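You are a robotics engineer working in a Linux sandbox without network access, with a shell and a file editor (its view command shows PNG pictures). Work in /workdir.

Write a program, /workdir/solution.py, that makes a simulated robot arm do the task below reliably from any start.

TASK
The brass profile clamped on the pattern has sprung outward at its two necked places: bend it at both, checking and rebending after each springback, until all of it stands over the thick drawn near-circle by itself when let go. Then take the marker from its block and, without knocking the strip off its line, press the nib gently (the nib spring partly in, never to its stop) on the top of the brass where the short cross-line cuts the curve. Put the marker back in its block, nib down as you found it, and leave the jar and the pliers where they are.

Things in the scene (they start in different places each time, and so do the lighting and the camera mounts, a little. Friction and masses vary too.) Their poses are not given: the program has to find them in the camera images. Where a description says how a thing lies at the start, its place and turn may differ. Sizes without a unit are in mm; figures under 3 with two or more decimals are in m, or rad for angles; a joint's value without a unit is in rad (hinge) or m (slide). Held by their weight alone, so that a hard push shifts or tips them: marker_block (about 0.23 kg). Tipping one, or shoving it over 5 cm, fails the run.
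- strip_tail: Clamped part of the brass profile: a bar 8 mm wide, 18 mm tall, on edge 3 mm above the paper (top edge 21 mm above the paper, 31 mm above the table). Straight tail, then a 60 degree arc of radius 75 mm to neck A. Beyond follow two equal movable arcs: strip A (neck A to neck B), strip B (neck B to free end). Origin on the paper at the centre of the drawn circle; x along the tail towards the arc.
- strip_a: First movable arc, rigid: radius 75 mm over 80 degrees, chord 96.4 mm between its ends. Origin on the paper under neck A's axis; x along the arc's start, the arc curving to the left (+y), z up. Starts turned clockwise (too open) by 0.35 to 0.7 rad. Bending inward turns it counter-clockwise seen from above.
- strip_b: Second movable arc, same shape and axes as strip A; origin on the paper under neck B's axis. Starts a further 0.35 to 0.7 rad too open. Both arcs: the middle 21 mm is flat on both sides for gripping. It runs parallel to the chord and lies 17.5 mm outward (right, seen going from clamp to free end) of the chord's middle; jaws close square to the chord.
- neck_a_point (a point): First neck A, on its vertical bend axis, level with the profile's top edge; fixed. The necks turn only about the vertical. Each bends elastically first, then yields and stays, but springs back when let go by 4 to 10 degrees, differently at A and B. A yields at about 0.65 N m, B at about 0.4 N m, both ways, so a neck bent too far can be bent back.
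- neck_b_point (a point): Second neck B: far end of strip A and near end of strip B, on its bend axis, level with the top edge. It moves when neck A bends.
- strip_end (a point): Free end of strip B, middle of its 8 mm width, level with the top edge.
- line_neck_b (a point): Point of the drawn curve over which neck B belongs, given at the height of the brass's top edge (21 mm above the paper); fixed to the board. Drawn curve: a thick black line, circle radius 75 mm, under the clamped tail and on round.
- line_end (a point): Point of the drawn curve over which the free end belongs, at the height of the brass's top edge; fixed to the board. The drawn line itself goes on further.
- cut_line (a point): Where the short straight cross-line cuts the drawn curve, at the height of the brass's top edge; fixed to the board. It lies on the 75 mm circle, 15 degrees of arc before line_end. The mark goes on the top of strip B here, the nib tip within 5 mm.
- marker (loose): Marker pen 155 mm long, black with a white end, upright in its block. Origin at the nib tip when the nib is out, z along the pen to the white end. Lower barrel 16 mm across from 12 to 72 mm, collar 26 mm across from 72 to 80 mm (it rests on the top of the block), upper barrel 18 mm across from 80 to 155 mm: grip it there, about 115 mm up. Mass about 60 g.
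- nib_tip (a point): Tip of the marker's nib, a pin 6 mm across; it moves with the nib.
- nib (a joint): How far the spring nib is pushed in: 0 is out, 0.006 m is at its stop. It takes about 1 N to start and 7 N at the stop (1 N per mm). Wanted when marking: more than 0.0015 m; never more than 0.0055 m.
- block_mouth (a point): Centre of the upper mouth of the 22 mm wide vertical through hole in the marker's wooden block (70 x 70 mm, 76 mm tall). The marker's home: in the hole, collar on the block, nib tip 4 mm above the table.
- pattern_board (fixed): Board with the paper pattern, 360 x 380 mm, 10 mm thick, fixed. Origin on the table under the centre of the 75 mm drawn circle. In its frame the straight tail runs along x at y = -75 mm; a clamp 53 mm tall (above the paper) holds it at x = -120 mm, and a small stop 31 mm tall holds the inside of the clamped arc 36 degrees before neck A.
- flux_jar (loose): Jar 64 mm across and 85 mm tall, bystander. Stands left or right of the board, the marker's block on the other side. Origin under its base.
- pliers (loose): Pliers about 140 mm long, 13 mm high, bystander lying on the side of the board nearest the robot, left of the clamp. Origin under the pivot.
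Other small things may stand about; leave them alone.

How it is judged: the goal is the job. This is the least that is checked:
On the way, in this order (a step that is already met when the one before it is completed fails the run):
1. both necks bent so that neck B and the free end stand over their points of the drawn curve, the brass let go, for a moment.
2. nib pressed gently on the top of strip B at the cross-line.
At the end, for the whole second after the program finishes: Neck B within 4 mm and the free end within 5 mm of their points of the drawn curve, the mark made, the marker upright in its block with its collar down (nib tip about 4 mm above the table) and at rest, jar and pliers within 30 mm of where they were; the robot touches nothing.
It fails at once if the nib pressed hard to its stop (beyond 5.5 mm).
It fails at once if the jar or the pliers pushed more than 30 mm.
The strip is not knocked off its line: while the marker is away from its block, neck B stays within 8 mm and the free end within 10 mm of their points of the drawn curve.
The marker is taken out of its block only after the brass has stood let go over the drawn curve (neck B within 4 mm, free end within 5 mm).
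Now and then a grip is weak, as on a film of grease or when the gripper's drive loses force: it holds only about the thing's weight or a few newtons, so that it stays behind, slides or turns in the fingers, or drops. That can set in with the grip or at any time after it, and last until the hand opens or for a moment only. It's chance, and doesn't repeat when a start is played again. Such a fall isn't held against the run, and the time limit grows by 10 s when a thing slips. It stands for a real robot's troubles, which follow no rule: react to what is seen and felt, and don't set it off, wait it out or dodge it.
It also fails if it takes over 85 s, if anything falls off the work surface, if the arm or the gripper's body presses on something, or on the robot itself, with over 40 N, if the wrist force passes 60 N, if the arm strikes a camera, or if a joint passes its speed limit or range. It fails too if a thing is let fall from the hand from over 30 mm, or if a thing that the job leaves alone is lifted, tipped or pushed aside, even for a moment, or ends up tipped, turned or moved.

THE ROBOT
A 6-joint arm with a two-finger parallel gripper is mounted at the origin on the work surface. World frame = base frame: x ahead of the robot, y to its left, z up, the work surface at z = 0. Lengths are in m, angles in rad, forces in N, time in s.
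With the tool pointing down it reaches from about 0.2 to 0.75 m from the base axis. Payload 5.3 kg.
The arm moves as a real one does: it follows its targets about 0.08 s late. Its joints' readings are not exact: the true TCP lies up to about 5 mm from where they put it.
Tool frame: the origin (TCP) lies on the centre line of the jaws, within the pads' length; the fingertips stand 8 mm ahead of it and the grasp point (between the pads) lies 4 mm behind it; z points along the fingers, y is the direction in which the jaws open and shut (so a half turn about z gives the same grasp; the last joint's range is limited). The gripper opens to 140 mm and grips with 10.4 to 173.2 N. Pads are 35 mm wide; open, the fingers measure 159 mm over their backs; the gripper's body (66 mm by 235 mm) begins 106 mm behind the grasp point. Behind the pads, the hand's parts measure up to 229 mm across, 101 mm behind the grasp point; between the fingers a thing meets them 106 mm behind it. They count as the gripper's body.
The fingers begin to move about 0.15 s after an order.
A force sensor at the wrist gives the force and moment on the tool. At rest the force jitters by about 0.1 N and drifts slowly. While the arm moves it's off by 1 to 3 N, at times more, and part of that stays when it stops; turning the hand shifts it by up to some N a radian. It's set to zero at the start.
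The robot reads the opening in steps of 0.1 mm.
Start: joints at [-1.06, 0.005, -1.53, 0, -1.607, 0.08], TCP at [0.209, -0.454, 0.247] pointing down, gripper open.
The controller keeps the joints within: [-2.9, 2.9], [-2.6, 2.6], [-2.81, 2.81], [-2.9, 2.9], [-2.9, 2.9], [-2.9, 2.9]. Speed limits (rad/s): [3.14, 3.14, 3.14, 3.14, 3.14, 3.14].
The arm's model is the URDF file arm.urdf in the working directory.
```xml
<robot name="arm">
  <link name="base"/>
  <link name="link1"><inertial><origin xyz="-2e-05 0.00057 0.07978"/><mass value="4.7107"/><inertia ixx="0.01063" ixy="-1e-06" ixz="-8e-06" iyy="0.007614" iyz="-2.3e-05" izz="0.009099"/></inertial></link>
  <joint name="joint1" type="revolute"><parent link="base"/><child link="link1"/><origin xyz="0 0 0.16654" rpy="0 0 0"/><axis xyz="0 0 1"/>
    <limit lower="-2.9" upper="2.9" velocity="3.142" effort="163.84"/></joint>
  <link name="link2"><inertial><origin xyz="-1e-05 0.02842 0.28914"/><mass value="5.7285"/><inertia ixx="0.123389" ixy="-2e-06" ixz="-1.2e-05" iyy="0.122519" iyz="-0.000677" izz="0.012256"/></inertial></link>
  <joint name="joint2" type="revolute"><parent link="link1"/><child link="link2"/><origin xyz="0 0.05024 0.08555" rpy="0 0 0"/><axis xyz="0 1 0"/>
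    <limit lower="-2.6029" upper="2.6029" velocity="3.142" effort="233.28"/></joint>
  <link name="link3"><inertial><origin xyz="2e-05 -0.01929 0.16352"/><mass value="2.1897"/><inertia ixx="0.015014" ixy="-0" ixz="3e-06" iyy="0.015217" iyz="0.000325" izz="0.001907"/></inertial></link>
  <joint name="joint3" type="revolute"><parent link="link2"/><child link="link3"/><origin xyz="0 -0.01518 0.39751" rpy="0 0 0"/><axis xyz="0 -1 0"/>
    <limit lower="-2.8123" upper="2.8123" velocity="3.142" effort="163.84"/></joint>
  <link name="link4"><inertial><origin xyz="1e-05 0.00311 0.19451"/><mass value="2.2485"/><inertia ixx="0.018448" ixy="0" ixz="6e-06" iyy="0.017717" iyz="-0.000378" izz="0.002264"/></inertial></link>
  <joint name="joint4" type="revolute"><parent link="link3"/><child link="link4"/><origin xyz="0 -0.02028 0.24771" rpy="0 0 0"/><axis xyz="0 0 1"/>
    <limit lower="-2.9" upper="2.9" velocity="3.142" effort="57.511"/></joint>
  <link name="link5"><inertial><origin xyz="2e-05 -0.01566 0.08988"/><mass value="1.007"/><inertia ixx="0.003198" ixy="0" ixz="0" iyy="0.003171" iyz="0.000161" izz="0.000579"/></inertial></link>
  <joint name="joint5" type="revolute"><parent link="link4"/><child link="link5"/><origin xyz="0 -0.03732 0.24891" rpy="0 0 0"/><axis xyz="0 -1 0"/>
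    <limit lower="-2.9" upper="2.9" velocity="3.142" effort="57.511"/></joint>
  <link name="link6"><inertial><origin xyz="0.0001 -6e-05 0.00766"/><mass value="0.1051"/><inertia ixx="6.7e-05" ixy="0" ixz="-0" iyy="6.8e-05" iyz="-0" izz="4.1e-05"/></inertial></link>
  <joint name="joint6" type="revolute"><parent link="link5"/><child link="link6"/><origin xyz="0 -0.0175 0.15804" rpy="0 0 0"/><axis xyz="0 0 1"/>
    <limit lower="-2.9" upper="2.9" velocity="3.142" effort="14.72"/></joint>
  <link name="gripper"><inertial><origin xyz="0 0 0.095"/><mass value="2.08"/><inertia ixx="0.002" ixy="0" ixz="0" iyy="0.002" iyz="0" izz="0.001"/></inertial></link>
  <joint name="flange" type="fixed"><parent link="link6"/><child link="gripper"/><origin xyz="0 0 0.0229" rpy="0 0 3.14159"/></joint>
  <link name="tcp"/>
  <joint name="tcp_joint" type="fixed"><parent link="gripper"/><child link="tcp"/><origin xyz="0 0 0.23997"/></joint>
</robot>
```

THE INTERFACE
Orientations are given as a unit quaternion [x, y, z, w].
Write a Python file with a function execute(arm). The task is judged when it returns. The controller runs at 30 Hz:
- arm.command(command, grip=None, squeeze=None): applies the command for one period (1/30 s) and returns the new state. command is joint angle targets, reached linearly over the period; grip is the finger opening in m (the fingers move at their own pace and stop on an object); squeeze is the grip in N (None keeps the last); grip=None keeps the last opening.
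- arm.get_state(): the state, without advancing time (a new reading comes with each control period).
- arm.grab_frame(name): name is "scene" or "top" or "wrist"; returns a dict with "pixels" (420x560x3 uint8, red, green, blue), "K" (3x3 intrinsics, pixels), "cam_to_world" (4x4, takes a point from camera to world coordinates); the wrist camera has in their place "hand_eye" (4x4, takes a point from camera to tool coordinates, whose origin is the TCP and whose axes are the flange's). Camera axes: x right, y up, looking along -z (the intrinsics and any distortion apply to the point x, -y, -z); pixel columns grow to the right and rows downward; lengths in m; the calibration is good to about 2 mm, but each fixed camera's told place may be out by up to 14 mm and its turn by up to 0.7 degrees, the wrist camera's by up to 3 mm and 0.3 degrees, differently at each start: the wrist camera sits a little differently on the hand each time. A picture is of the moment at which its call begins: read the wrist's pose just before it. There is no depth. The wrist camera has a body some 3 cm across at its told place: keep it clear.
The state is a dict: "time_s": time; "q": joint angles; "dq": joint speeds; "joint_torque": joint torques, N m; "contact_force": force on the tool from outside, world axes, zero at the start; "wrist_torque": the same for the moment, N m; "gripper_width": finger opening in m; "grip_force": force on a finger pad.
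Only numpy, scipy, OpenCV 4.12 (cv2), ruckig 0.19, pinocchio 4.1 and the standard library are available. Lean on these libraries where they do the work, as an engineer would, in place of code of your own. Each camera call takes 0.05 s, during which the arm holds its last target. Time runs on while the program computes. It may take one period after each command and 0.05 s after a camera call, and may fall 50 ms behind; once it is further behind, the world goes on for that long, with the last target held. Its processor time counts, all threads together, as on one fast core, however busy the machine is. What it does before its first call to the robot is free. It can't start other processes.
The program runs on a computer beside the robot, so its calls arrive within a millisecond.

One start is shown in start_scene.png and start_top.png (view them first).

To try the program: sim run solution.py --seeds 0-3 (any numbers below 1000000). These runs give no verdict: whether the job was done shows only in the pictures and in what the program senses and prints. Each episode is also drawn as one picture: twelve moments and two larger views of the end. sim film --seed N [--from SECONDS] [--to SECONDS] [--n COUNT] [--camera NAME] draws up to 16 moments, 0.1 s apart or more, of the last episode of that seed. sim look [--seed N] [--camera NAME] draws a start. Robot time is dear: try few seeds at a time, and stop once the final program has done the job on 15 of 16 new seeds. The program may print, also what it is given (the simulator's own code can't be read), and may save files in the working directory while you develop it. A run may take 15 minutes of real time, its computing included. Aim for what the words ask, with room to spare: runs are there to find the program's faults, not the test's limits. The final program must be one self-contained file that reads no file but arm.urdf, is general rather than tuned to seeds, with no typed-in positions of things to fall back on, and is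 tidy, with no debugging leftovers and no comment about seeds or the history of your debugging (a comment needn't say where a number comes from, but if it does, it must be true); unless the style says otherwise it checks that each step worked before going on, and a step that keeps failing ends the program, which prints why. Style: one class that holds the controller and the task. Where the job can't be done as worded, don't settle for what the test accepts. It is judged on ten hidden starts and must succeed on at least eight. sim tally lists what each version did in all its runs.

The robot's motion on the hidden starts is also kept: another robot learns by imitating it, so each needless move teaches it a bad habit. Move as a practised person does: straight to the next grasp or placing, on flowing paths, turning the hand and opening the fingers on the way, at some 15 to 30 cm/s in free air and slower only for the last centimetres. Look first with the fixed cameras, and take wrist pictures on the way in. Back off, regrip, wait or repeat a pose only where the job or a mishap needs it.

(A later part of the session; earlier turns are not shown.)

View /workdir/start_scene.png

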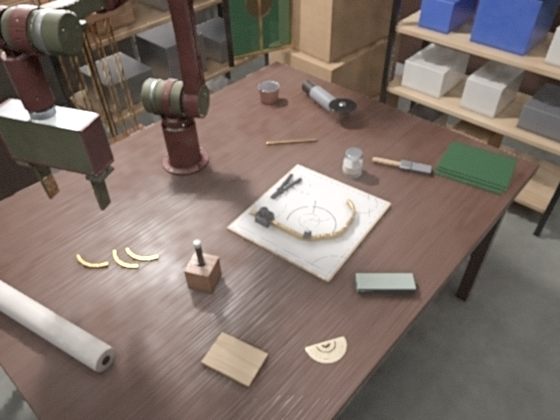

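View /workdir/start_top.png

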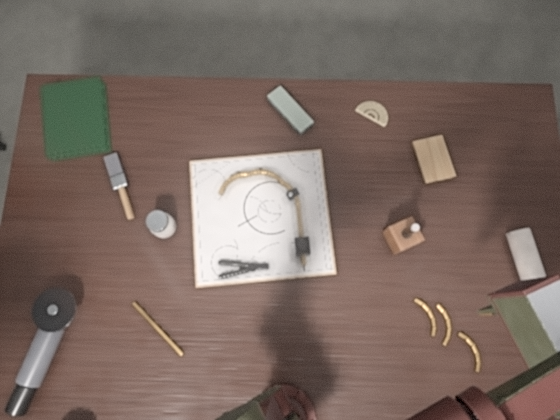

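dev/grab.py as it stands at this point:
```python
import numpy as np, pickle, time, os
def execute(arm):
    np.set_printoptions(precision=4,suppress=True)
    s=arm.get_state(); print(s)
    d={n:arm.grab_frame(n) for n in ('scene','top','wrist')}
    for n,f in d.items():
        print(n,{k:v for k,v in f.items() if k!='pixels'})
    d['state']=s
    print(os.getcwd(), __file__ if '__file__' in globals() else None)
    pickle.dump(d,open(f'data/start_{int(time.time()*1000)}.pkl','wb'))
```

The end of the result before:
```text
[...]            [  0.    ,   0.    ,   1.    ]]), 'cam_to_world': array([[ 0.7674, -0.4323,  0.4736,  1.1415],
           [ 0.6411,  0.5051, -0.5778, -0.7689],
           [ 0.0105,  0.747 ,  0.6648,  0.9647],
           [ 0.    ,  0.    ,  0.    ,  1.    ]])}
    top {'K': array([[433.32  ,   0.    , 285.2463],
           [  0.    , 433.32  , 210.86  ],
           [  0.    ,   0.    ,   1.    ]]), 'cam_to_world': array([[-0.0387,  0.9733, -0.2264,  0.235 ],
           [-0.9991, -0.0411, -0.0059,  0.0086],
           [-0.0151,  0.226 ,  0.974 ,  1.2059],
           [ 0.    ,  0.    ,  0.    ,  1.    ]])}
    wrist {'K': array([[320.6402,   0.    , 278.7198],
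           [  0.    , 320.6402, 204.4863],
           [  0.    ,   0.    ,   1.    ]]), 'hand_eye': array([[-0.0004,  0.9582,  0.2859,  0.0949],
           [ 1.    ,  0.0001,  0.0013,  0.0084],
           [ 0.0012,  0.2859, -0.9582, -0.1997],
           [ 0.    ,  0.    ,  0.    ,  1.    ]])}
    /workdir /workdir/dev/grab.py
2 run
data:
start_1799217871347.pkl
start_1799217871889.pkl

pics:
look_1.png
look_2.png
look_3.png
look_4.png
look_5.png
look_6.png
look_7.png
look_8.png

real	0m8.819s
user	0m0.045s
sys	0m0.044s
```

```bash
cd /workdir; cat > dev/rect.py <<'E'
import pickle,glob,cv2,numpy as np
def proj(K,T,P):
    c=(P-T[:3,3])@T[:3,:3]
    return np.stack([K[0,2]+K[0,0]*c[...,0]/-c[...,2],K[1,2]-K[1,1]*c[...,1]/-c[...,2]],-1)
out=[]
for f in sorted(glob.glob('data/start*.pkl')):
    d=pickle.load(open(f,'rb')); row=[]
    for n in('top','scene'):
        fr=d[n]; X,Y=np.meshgrid(np.arange(.2,.8,.001),np.arange(-.3,.3,.001))
        uv=proj(fr['K'],fr['cam_to_world'],np.stack([X,Y,X*0+.01],-1)).astype('f4')
        im=cv2.remap(fr['pixels'],uv[...,0],uv[...,1],cv2.INTER_CUBIC)
        m=(im.min(2)>150).astype('u1')
        c=max(cv2.findContours(m,0,1)[0],key=cv2.contourArea); print(cv2.minAreaRect(c))
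        row.append(im[::-1,:,::-1])
    out.append(np.hstack(row))
cv2.imwrite('/tmp/a.png',np.vstack(out))
E
python3 dev/rect.py
```

View /tmp/a.png

```text
((293.2550048828125, 347.3345947265625), (380.88629150390625, 361.1908264160156), 82.03422546386719)
((266.0531005859375, 377.783935546875), (419.0422668457031, 378.91015625), 82.34935760498047)
((252.0500030517578, 385.3499755859375), (358.2860412597656, 378.8408203125), 18.43494987487793)
((223.58688354492188, 343.70172119140625), (463.002197265625, 398.4886779785156), 18.970409393310547)
```

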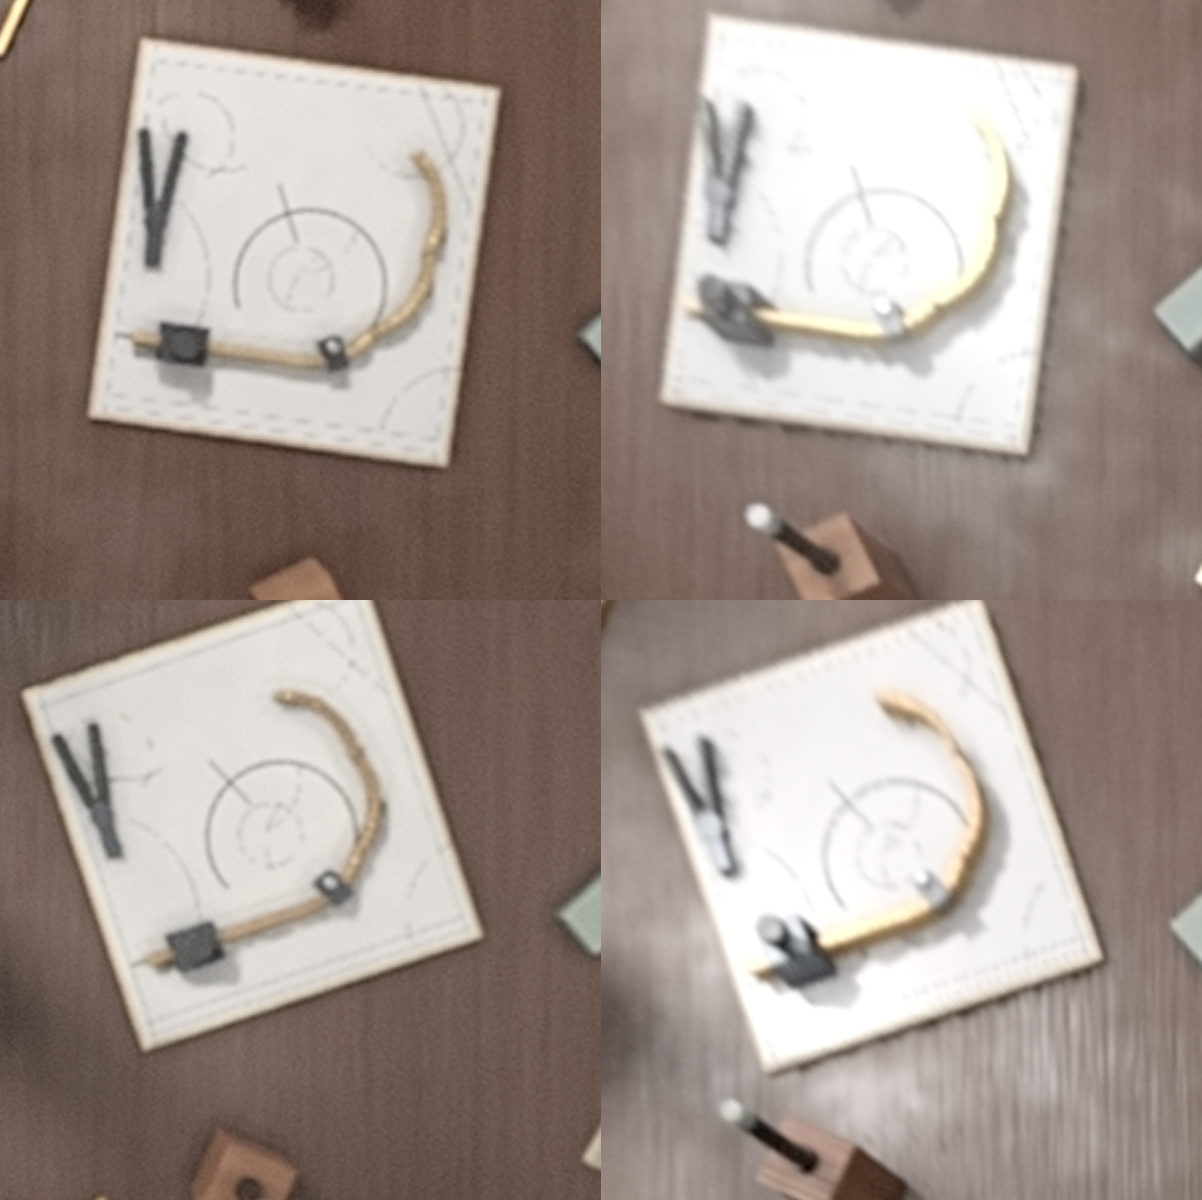

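```bash
cd /workdir; cat > dev/survey.py <<'E'
import numpy as np, pickle, time, cv2, pinocchio as pin
def proj(K,T,P):
    c=(P-T[:3,3])@T[:3,:3]
    return np.stack([K[0,2]+K[0,0]*c[...,0]/-c[...,2],K[1,2]-K[1,1]*c[...,1]/-c[...,2]],-1)
M=pin.buildModelFromUrdf('arm.urdf');D=M.createData();F=M.getFrameId('tcp')
def fk(q):
    pin.framesForwardKinematics(M,D,q);return D.oMf[F].homogeneous.copy()
def ik(p,q):
    c,s=np.cos(p[3]),np.sin(p[3]);R=np.array([[c,s,0],[s,-c,0],[0,0,-1]])
    for i in range(4):
        T=fk(q);e=np.r_[p[:3]-T[:3,3],pin.log3(R@T[:3,:3].T)]
        q=q+np.linalg.solve(pin.computeFrameJacobian(M,D,q,F,pin.LOCAL_WORLD_ALIGNED),e)
    return q
def execute(arm):
    s=arm.get_state();q=s['q'].copy();T=fk(q);print(T.round(3))
    p=np.r_[T[:3,3],np.arctan2(T[1,0],T[0,0])]
    log={'top':arm.grab_frame('top'),'scene':arm.grab_frame('scene'),'w':[],'s':[]}
    def shot():
        st=arm.get_state();f=arm.grab_frame('wrist');f['T']=fk(st['q']);f['state']=st;log['w'].append(f)
    shot()
    fr=log['top']; X,Y=np.meshgrid(np.arange(.15,.85,.002),np.arange(-.35,.35,.002))
    uv=proj(fr['K'],fr['cam_to_world'],np.stack([X,Y,X*0+.01],-1)).astype('f4')
    im=cv2.remap(fr['pixels'],uv[...,0],uv[...,1],cv2.INTER_LINEAR)
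    c=max(cv2.findContours((im.min(2)>140).astype('u1'),0,1)[0],key=cv2.contourArea);(cx,cy),_,a=cv2.minAreaRect(c)
    a=np.radians((a+45)%90-45);R=np.array([[np.cos(a),-np.sin(a)],[np.sin(a),np.cos(a)]])
    o=np.array([.15+cx*.002,-.35+cy*.002])+R@[.02,-.03];print(o,a);log['board']=np.r_[o,a]
    # marker: white end over a dark barrel
    X,Y=np.meshgrid(np.arange(.3,.7,.002),np.arange(-.5,.5,.002))
    def samp(z,dx=0,dy=0):
        uv=proj(fr['K'],fr['cam_to_world'],np.stack([X+dx,Y+dy,X*0+z],-1)).astype('f4')
        return cv2.remap(fr['pixels'],uv[...,0],uv[...,1],cv2.INTER_LINEAR).min(2).astype('f4')
    sc=samp(.157)-np.max([samp(.157,.018*np.cos(t),.018*np.sin(t)) for t in np.arange(8)*np.pi/4],0)-samp(.09)
    i=np.unravel_index(sc.argmax(),sc.shape);m=np.array([X[i],Y[i]]);print(m,sc.max());log['marker']=m
    def go(t,dur,g=None,mid=False):
        nonlocal p,q
        t=np.array(t);n=int(dur*30)
        for k in range(1,n+8):
            u=min(k/n,1);u=u**3*(10-15*u+6*u*u)
            q=ik(p+(t-p)*u,q);st=arm.command(q,grip=g);log['s'].append((st,q.copy()))
            if mid and k==int(n*.7):shot()
        p=t;shot()
    B=lambda x,y,z,yaw:np.r_[o+R@[x,y],z,a+np.radians(yaw)]
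    go(B(.05,.05,.22,-60),2.2,.06,True)
    go(B(.09,.07,.12,-60),1,.04)
    go(B(.09,.07,.06,-60),.8,.04)
    go(B(0,.075,.06,0),1.2,.04)
    go(B(0,.075,.06,0),.5,.01)
    go(B(0,.075,.15,20),1,.06)
    go(B(0,.075,.26,20),1,.06)
    y=np.arctan2(m[1],m[0])
    go(np.r_[m,.26,y],2,.06)
    go(np.r_[m,.19,y],.8,.06)
    go(np.r_[m,.12,y],.8,.06)
    pickle.dump(log,open(f'data/survey_{int(time.time()*1000)}.pkl','wb'))
E
time sim run dev/survey.py --seeds 0-1; cat > dev/mont.py <<'E'
import sys,pickle,cv2,numpy as np
def mont(ims,c=3,out='/tmp/a.png'):
    ims=list(ims)
    while len(ims)%c: ims.append(ims[0]*0)
    cv2.imwrite(out,np.vstack([np.hstack(ims[i:i+c]) for i in range(0,len(ims),c)])[...,::-1])
if __name__=='__main__':
    d=pickle.load(open(sys.argv[1],'rb'));mont([f['pixels'] for f in d['w']],3,sys.argv[2])
E
set -- data/survey*; python3 dev/mont.py $1 /tmp/a.png;  python3 dev/mont.py $2 /tmp/b.png
```

View /tmp/a.png

View /tmp/b.png

```text
seed 0: ran (15.83 s, 0.2 s of it while the program computed)
  peaks (forces smoothed over 0.04 s; joint_speed as a share of its limit): {'wrist_N': 7.57, 'joint_speed': 0.48}
  printed:
    [[ 0.418 -0.909 -0.     0.209]
     [-0.909 -0.418  0.001 -0.454]
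     [-0.001 -0.    -1.     0.246]
     [ 0.     0.     0.     1.   ]]
    [0.50883173 0.01465462] -0.1389586856742635
    [ 0.494 -0.302] 76.0
seed 1: ran (15.81 s, 0.17 s of it while the program computed)
  peaks (forces smoothed over 0.04 s; joint_speed as a share of its limit): {'wrist_N': 7.9, 'joint_speed': 0.51}
  printed:
    [[ 0.418 -0.909 -0.     0.209]
     [-0.909 -0.418  0.001 -0.454]
     [-0.001 -0.    -1.     0.246]
     [ 0.     0.     0.     1.   ]]
    [0.48110044 0.06339738] 0.3252348529899145
    [ 0.44  -0.274] 50.0
seed 0 drawn, picture: /workdir/pics/film_4_0.png
seed 1 drawn, picture: /workdir/pics/film_4_1.png
2 run

real	0m32.127s
user	0m0.037s
sys	0m0.007s
```

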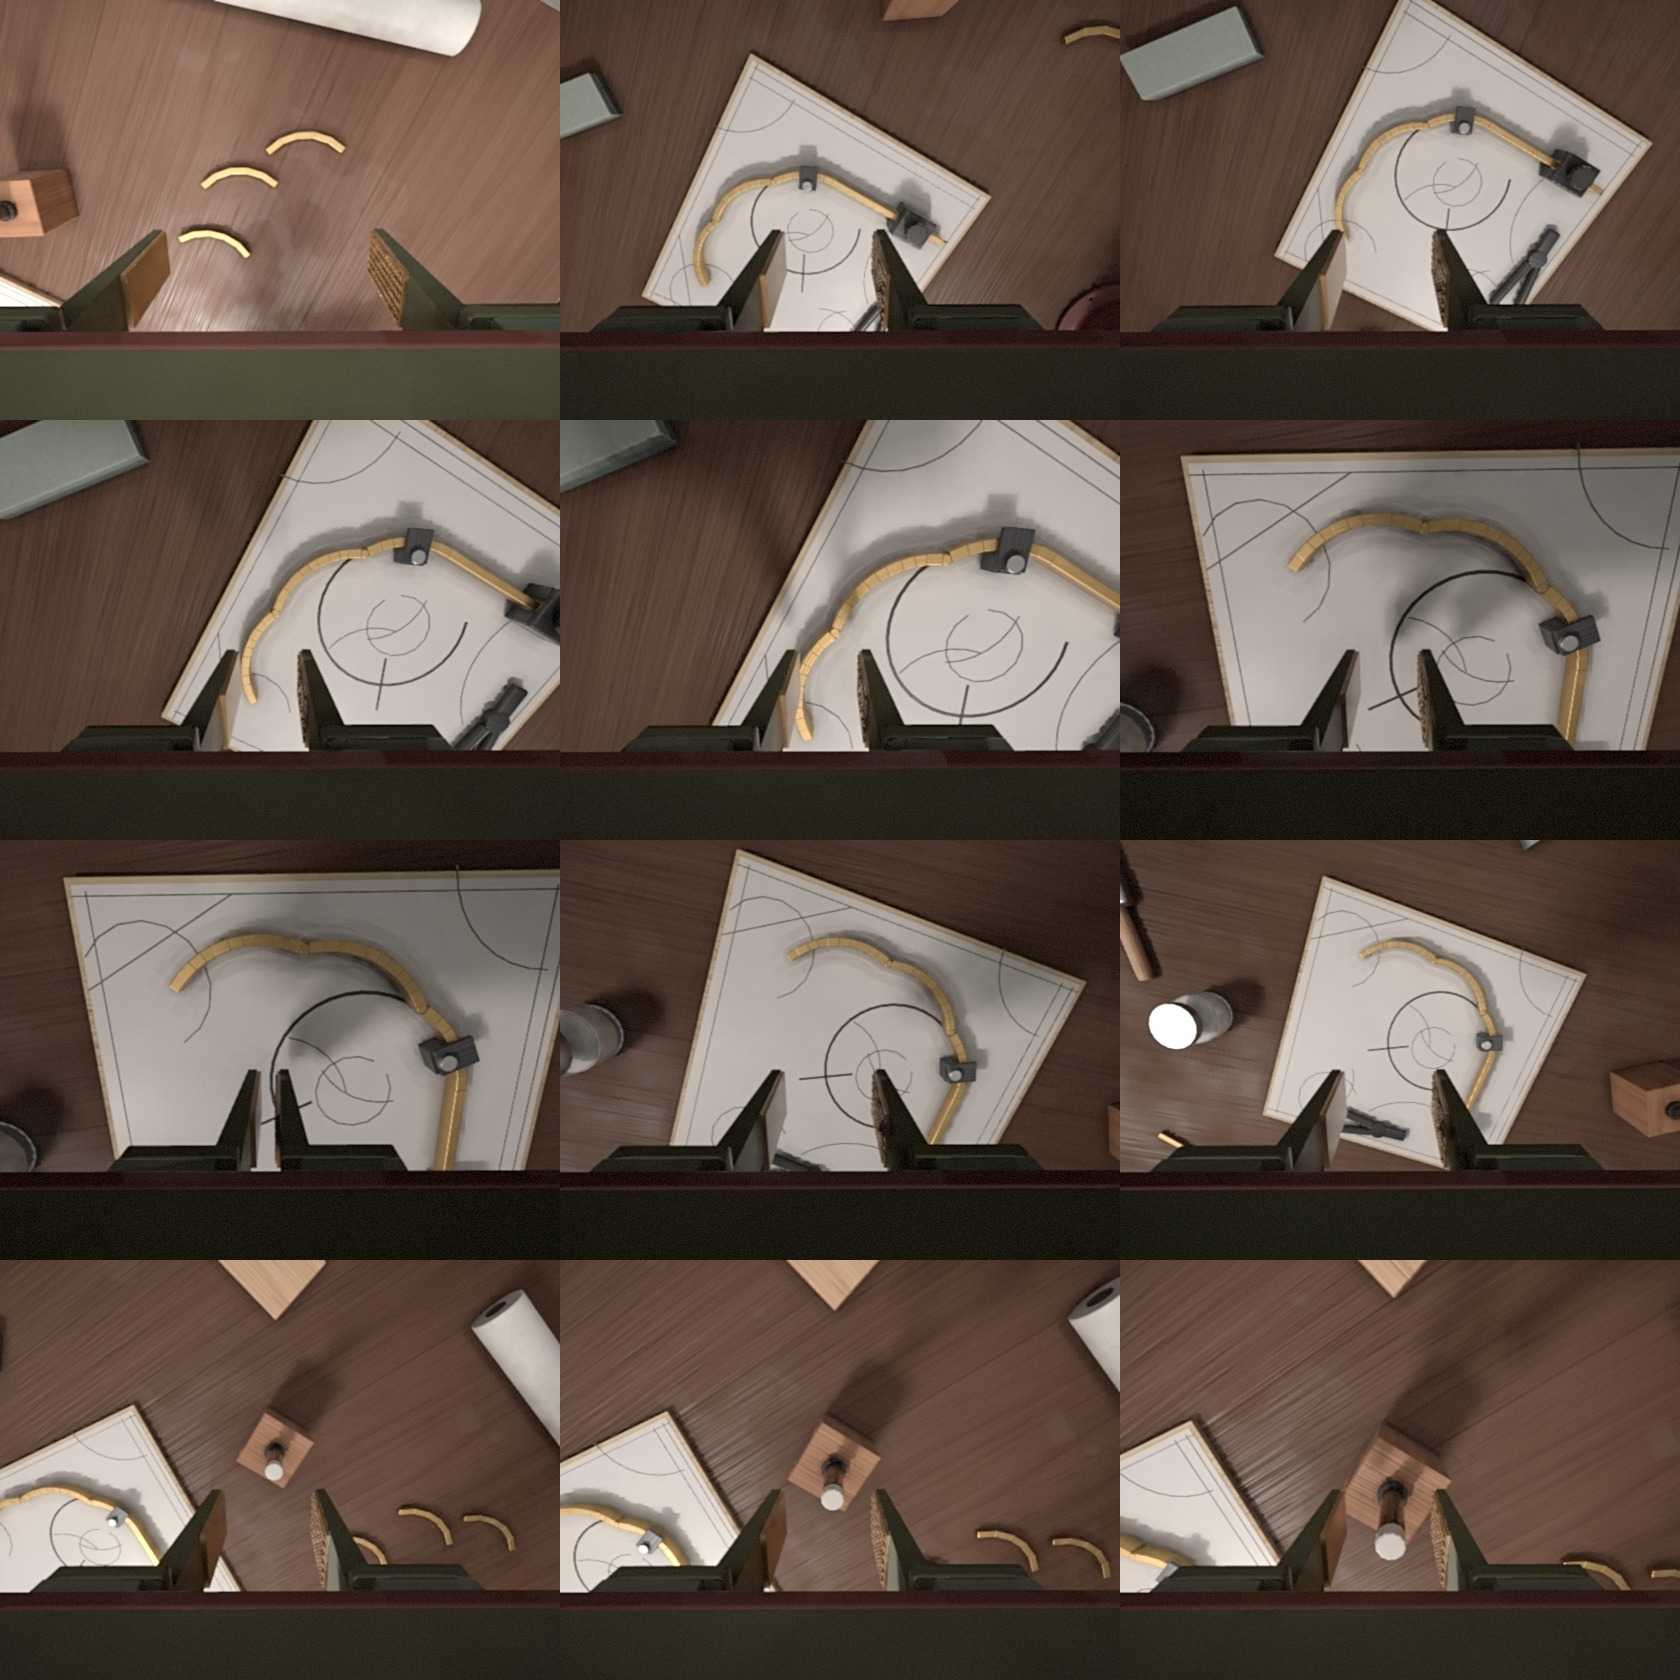

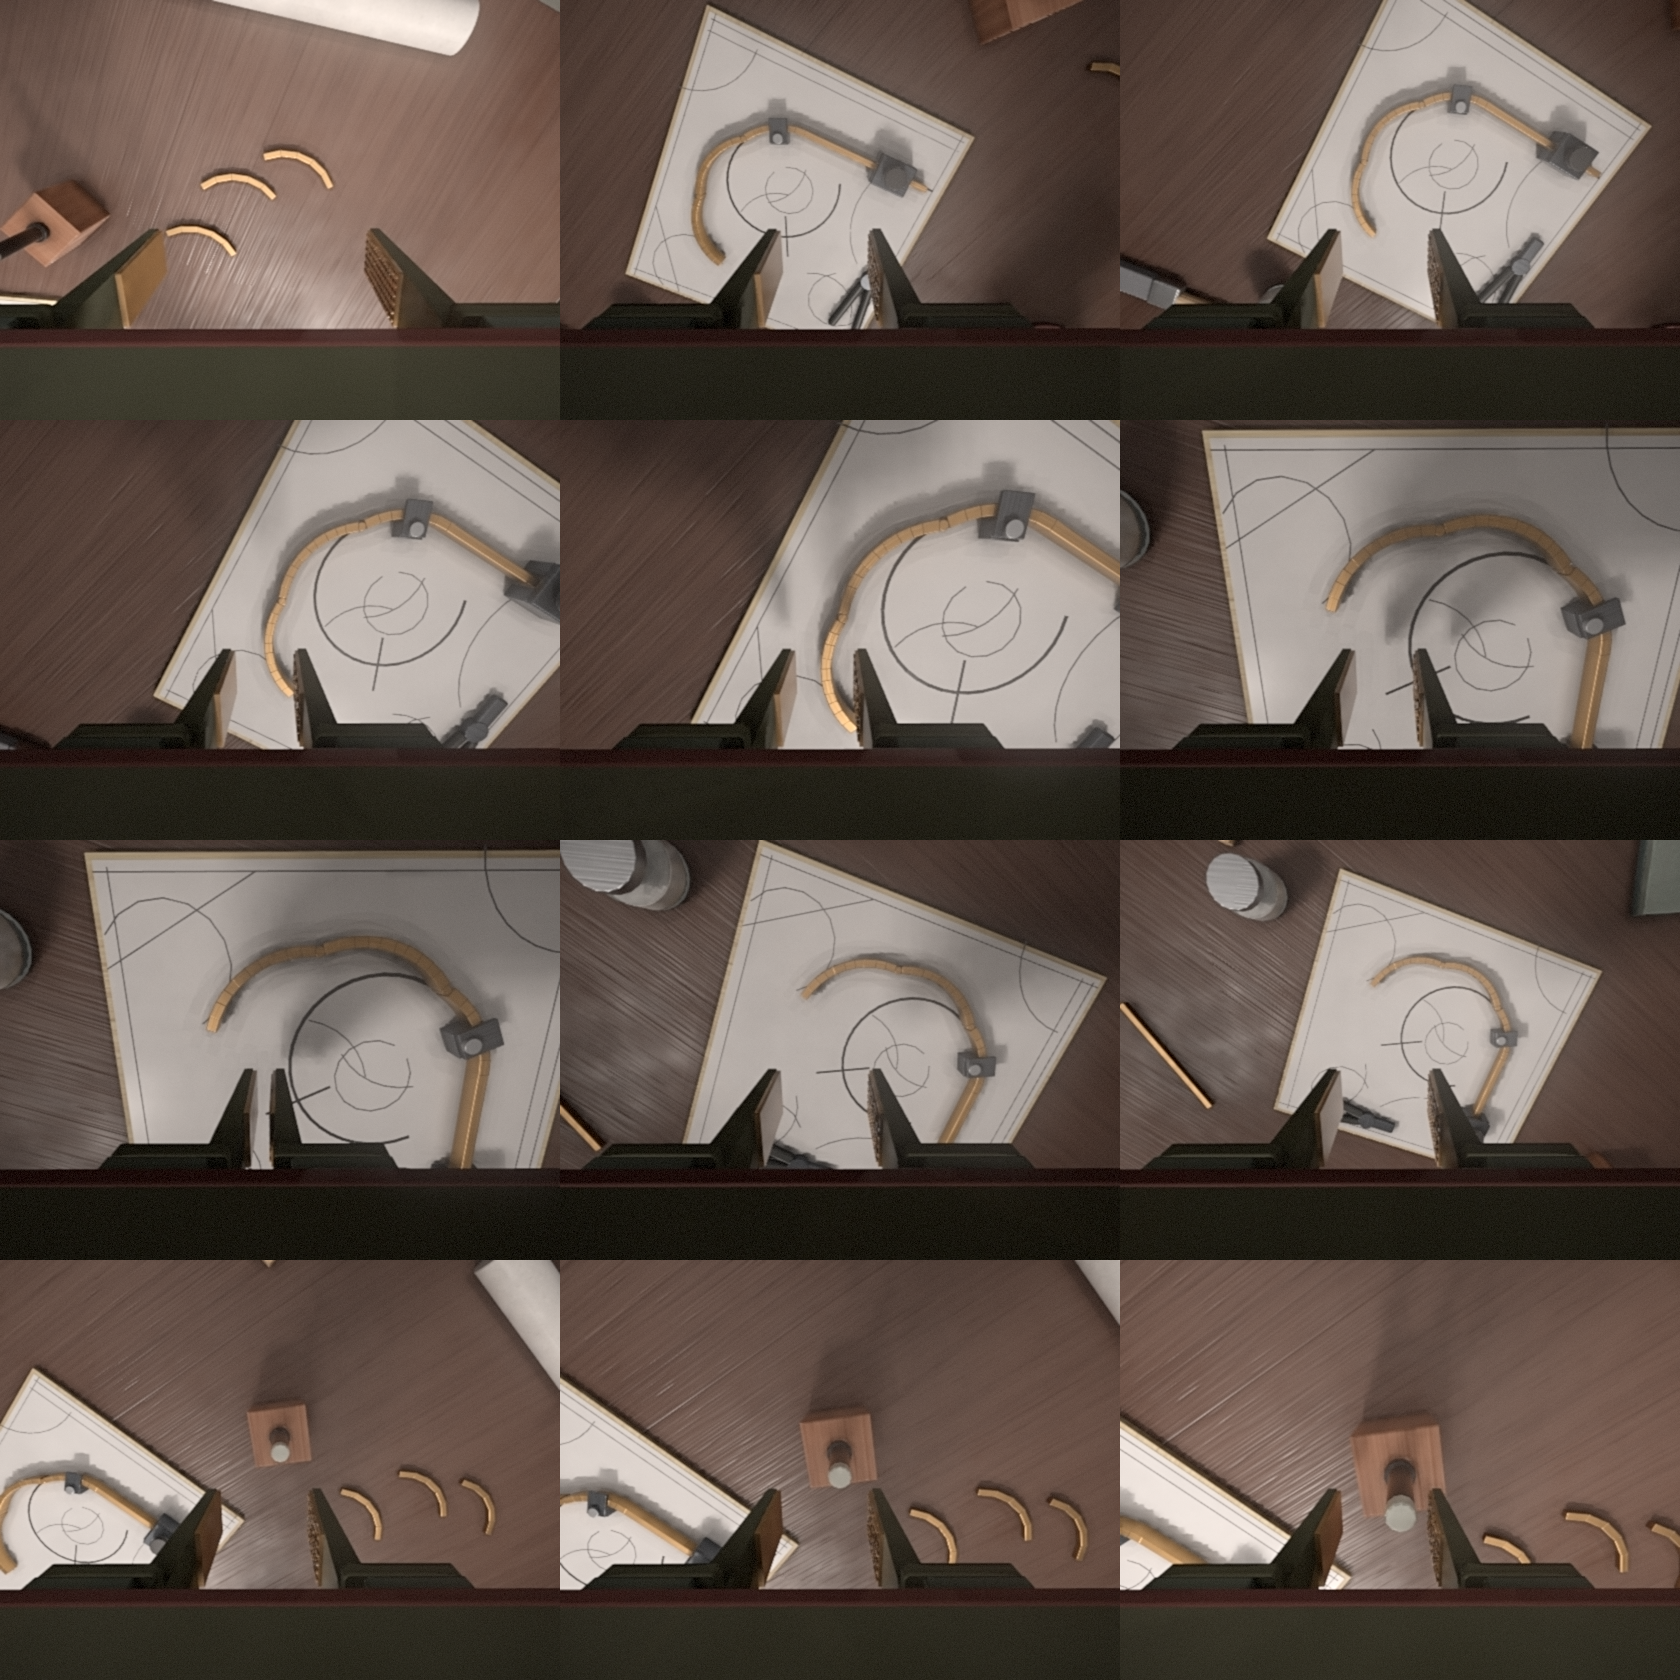

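```bash
cd /workdir; python3 -c "
import pickle,glob,cv2,numpy as np
ds=[pickle.load(open(f,'rb')) for f in sorted(glob.glob('data/survey*'))]
z=lambda im,k:cv2.resize(im,None,fx=k,fy=k,interpolation=cv2.INTER_CUBIC)[...,::-1]
cv2.imwrite('/tmp/a.png',z(ds[0]['w'][4]['pixels'][90:340,180:520],5))
g=lambda im:(255*(im/255.)**.6).astype('u1')
cv2.imwrite('/tmp/b.png',np.vstack([np.hstack([z(g(d['w'][k]['pixels'][160:340,190:350]),4) for k in (5,6,11)]) for d in ds]))
for d in ds:
  for f in d['w']: print(f['state']['gripper_width'],f['state']['contact_force'].round(2),f['state']['wrist_torque'].round(2),f['T'][:3,3].round(4))
"
```

View /tmp/a.png

View /tmp/b.png

```text
0.140346 [-0.02 -0.07  0.03] [ 0.01  0.   -0.01] [ 0.2087 -0.4541  0.246 ]
0.060003 [0.78 1.32 0.04] [ 0.13 -0.08  0.  ] [ 0.4856 -0.0508  0.2263]
0.060003 [ 0.26 -0.13 -0.35] [-0.01  0.01 -0.  ] [0.5658 0.0573 0.22  ]
0.040001999999999996 [0.06 0.   0.03] [ 0.01  0.02 -0.  ] [0.6078 0.0716 0.1201]
0.040001999999999996 [-0.03  0.03 -0.31] [ 0.    0.02 -0.  ] [0.6075 0.0716 0.0597]
0.040001999999999996 [-4.77 -1.36  0.04] [-0.04  0.16  0.03] [0.5188 0.0889 0.0585]
0.009944 [-4.78 -1.31 -0.17] [-0.03  0.16  0.04] [0.5194 0.089  0.0601]
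0.060003 [-5.53 -2.82 -0.14] [-0.08  0.2   0.06] [0.519  0.0889 0.1494]
0.060003 [-5.46 -2.97 -0.04] [-0.1   0.19  0.06] [0.5192 0.089  0.2614]
0.060003 [-2.79 -0.09 -0.18] [0.01 0.09 0.01] [ 0.494  -0.3017  0.26  ]
0.060003 [-2.98 -0.2   0.07] [0.   0.1  0.02] [ 0.4939 -0.3023  0.1894]
0.060003 [-2.97 -0.31 -0.09] [-0.01  0.1   0.02] [ 0.4937 -0.3027  0.1203]
0.140346 [ 0.12 -0.    0.03] [0.01 0.02 0.  ] [ 0.2088 -0.4541  0.246 ]
0.060003 [1.19 2.84 2.75] [ 0.15 -0.06  0.01] [0.444  0.0035 0.2259]
0.060003 [ 0.83  1.2  -0.02] [-0.    0.02  0.02] [0.5121 0.1266 0.22  ]
0.040001999999999996 [ 0.84  1.33 -0.03] [-0.    0.01  0.02] [0.5442 0.1587 0.1201]
0.040001999999999996 [0.91 1.02 0.08] [-0.   -0.01  0.03] [0.5439 0.1586 0.0597]
0.040001999999999996 [ 0.91  4.36 -0.11] [ 0.02 -0.01  0.07] [0.4567 0.1343 0.0586]
0.009944 [0.91 4.39 0.02] [0.01 0.01 0.07] [0.4573 0.1346 0.0601]
0.060003 [ 0.14  5.32 -0.13] [ 0.01 -0.    0.07] [0.4569 0.1344 0.1494]
0.060003 [-0.1   5.23 -0.12] [0.02 0.01 0.07] [0.4571 0.1345 0.2612]
0.060003 [1.26 1.7  0.08] [ 0.01 -0.01  0.04] [ 0.4395 -0.2735  0.26  ]
0.060003 [ 0.68  2.08 -0.1 ] [0.04 0.07 0.04] [ 0.44   -0.2747  0.1908]
0.060003 [ 1.11  1.74 -0.11] [0.01 0.   0.02] [ 0.4396 -0.2745  0.1198]
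```

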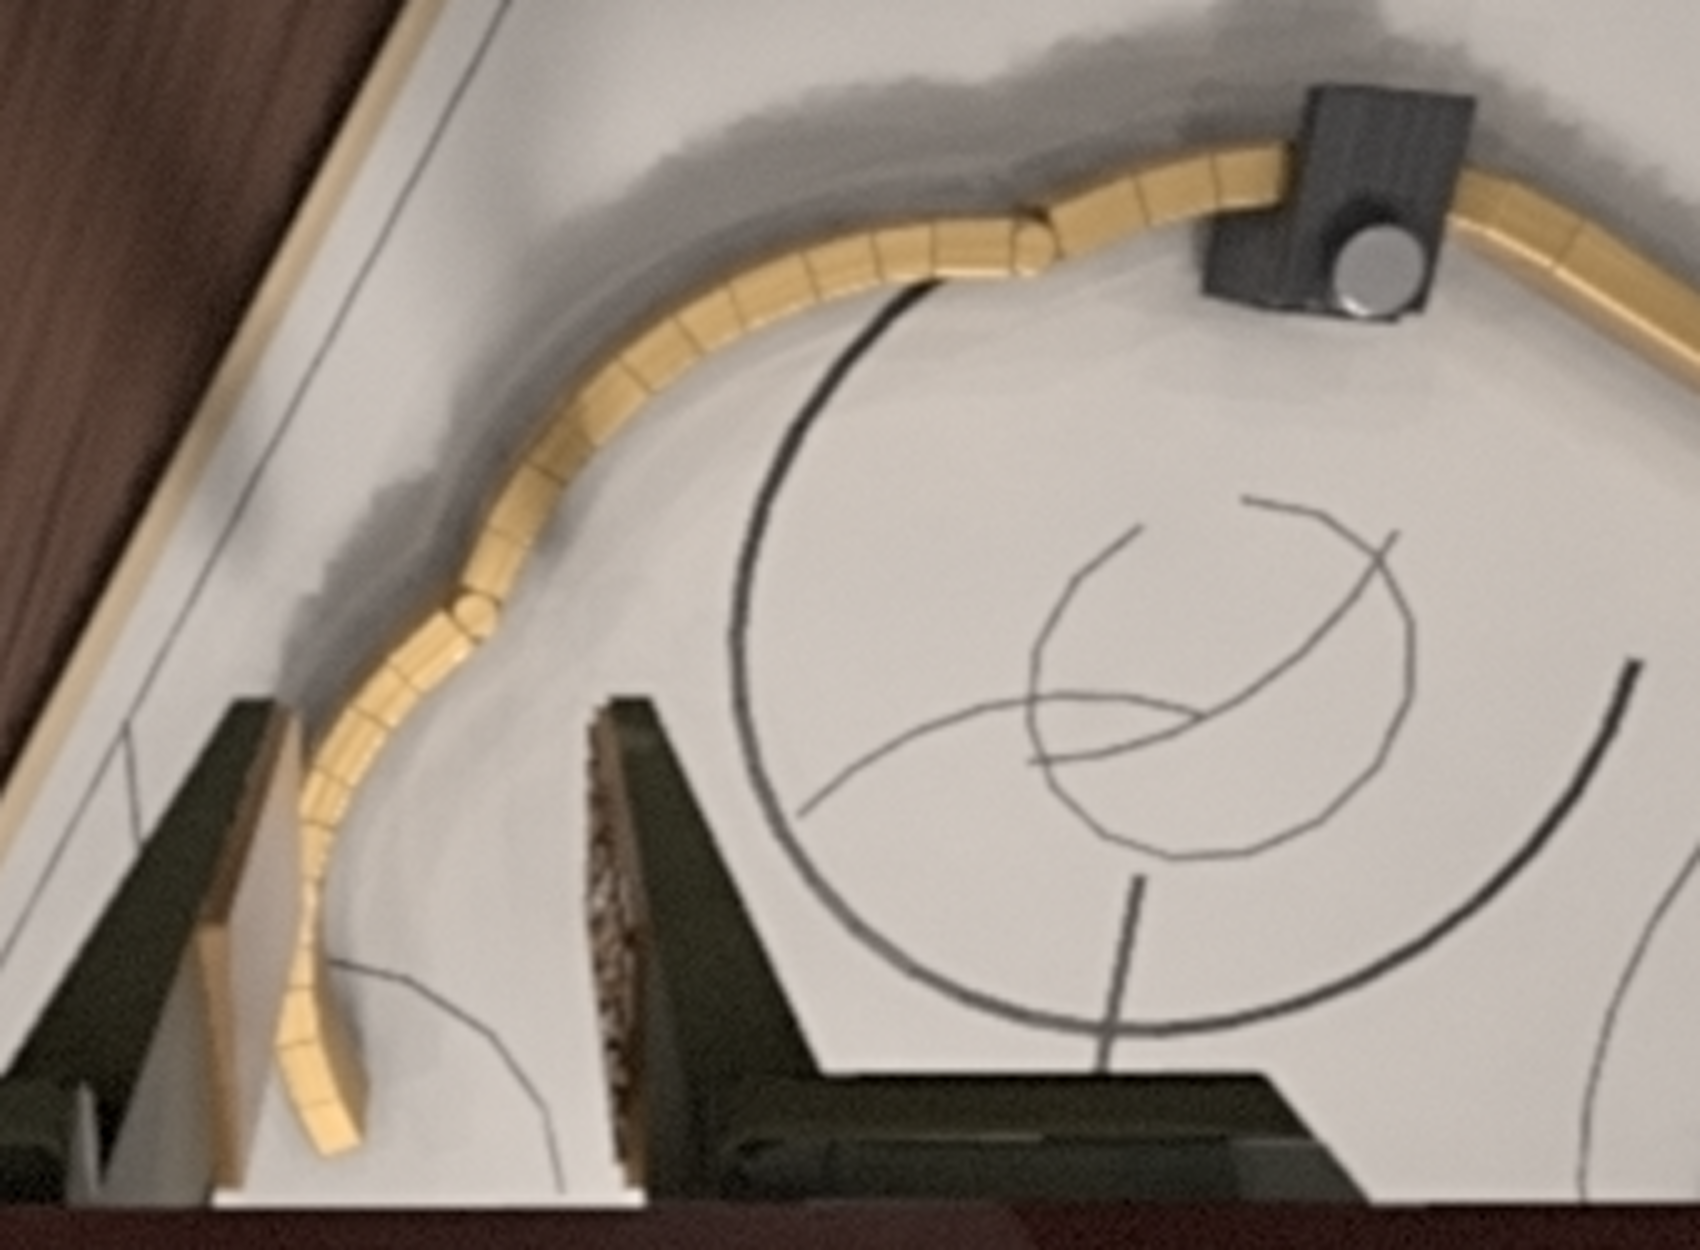

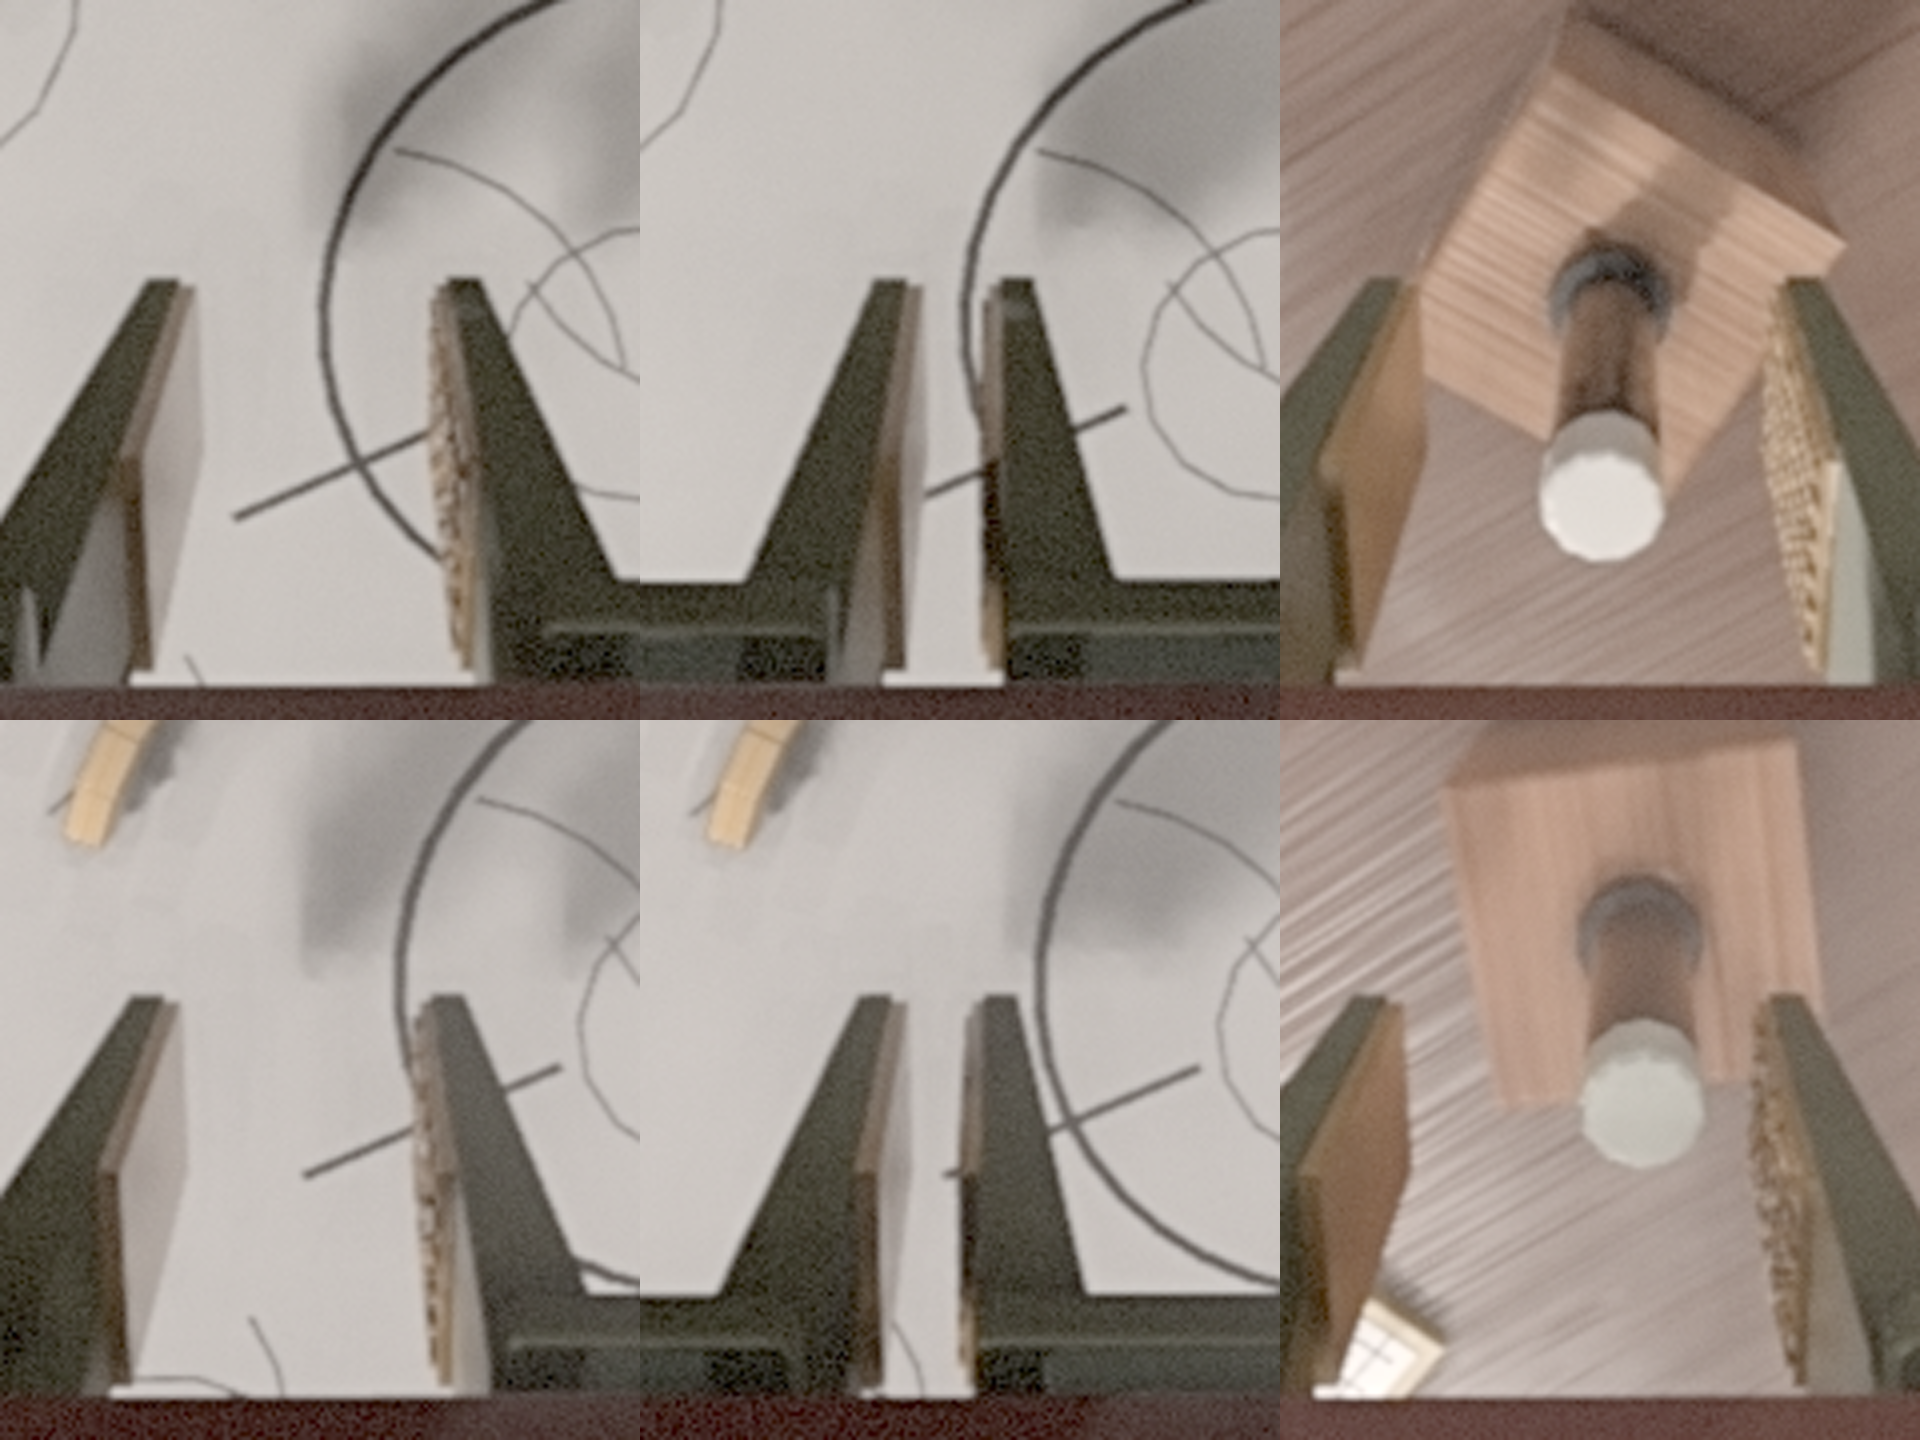

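```bash
cd /workdir; rm data/start_*; cat > dev/grab.py <<'E'
import pickle, time
def execute(arm):
    s=arm.get_state()
    d={n:arm.grab_frame(n) for n in ('scene','top','wrist')}
    d['state']=s
    pickle.dump(d,open(f'data/start_{int(time.time()*1000)}.pkl','wb'))
E
sim run dev/grab.py --seeds 2-21 | tail -2; cd dev; python3 -c "
import pickle,glob,numpy as np
from mont import mont
ds=[pickle.load(open(f,'rb')) for f in sorted(glob.glob('../data/start*'))]
mont([d['top']['pixels'][90:330,80:500] for d in ds],4)
"
```

View /tmp/a.png

```text
  peaks (forces smoothed over 0.04 s; joint_speed as a share of its limit): {'wrist_N': 0.05, 'joint_speed': 0.0}
20 run
```

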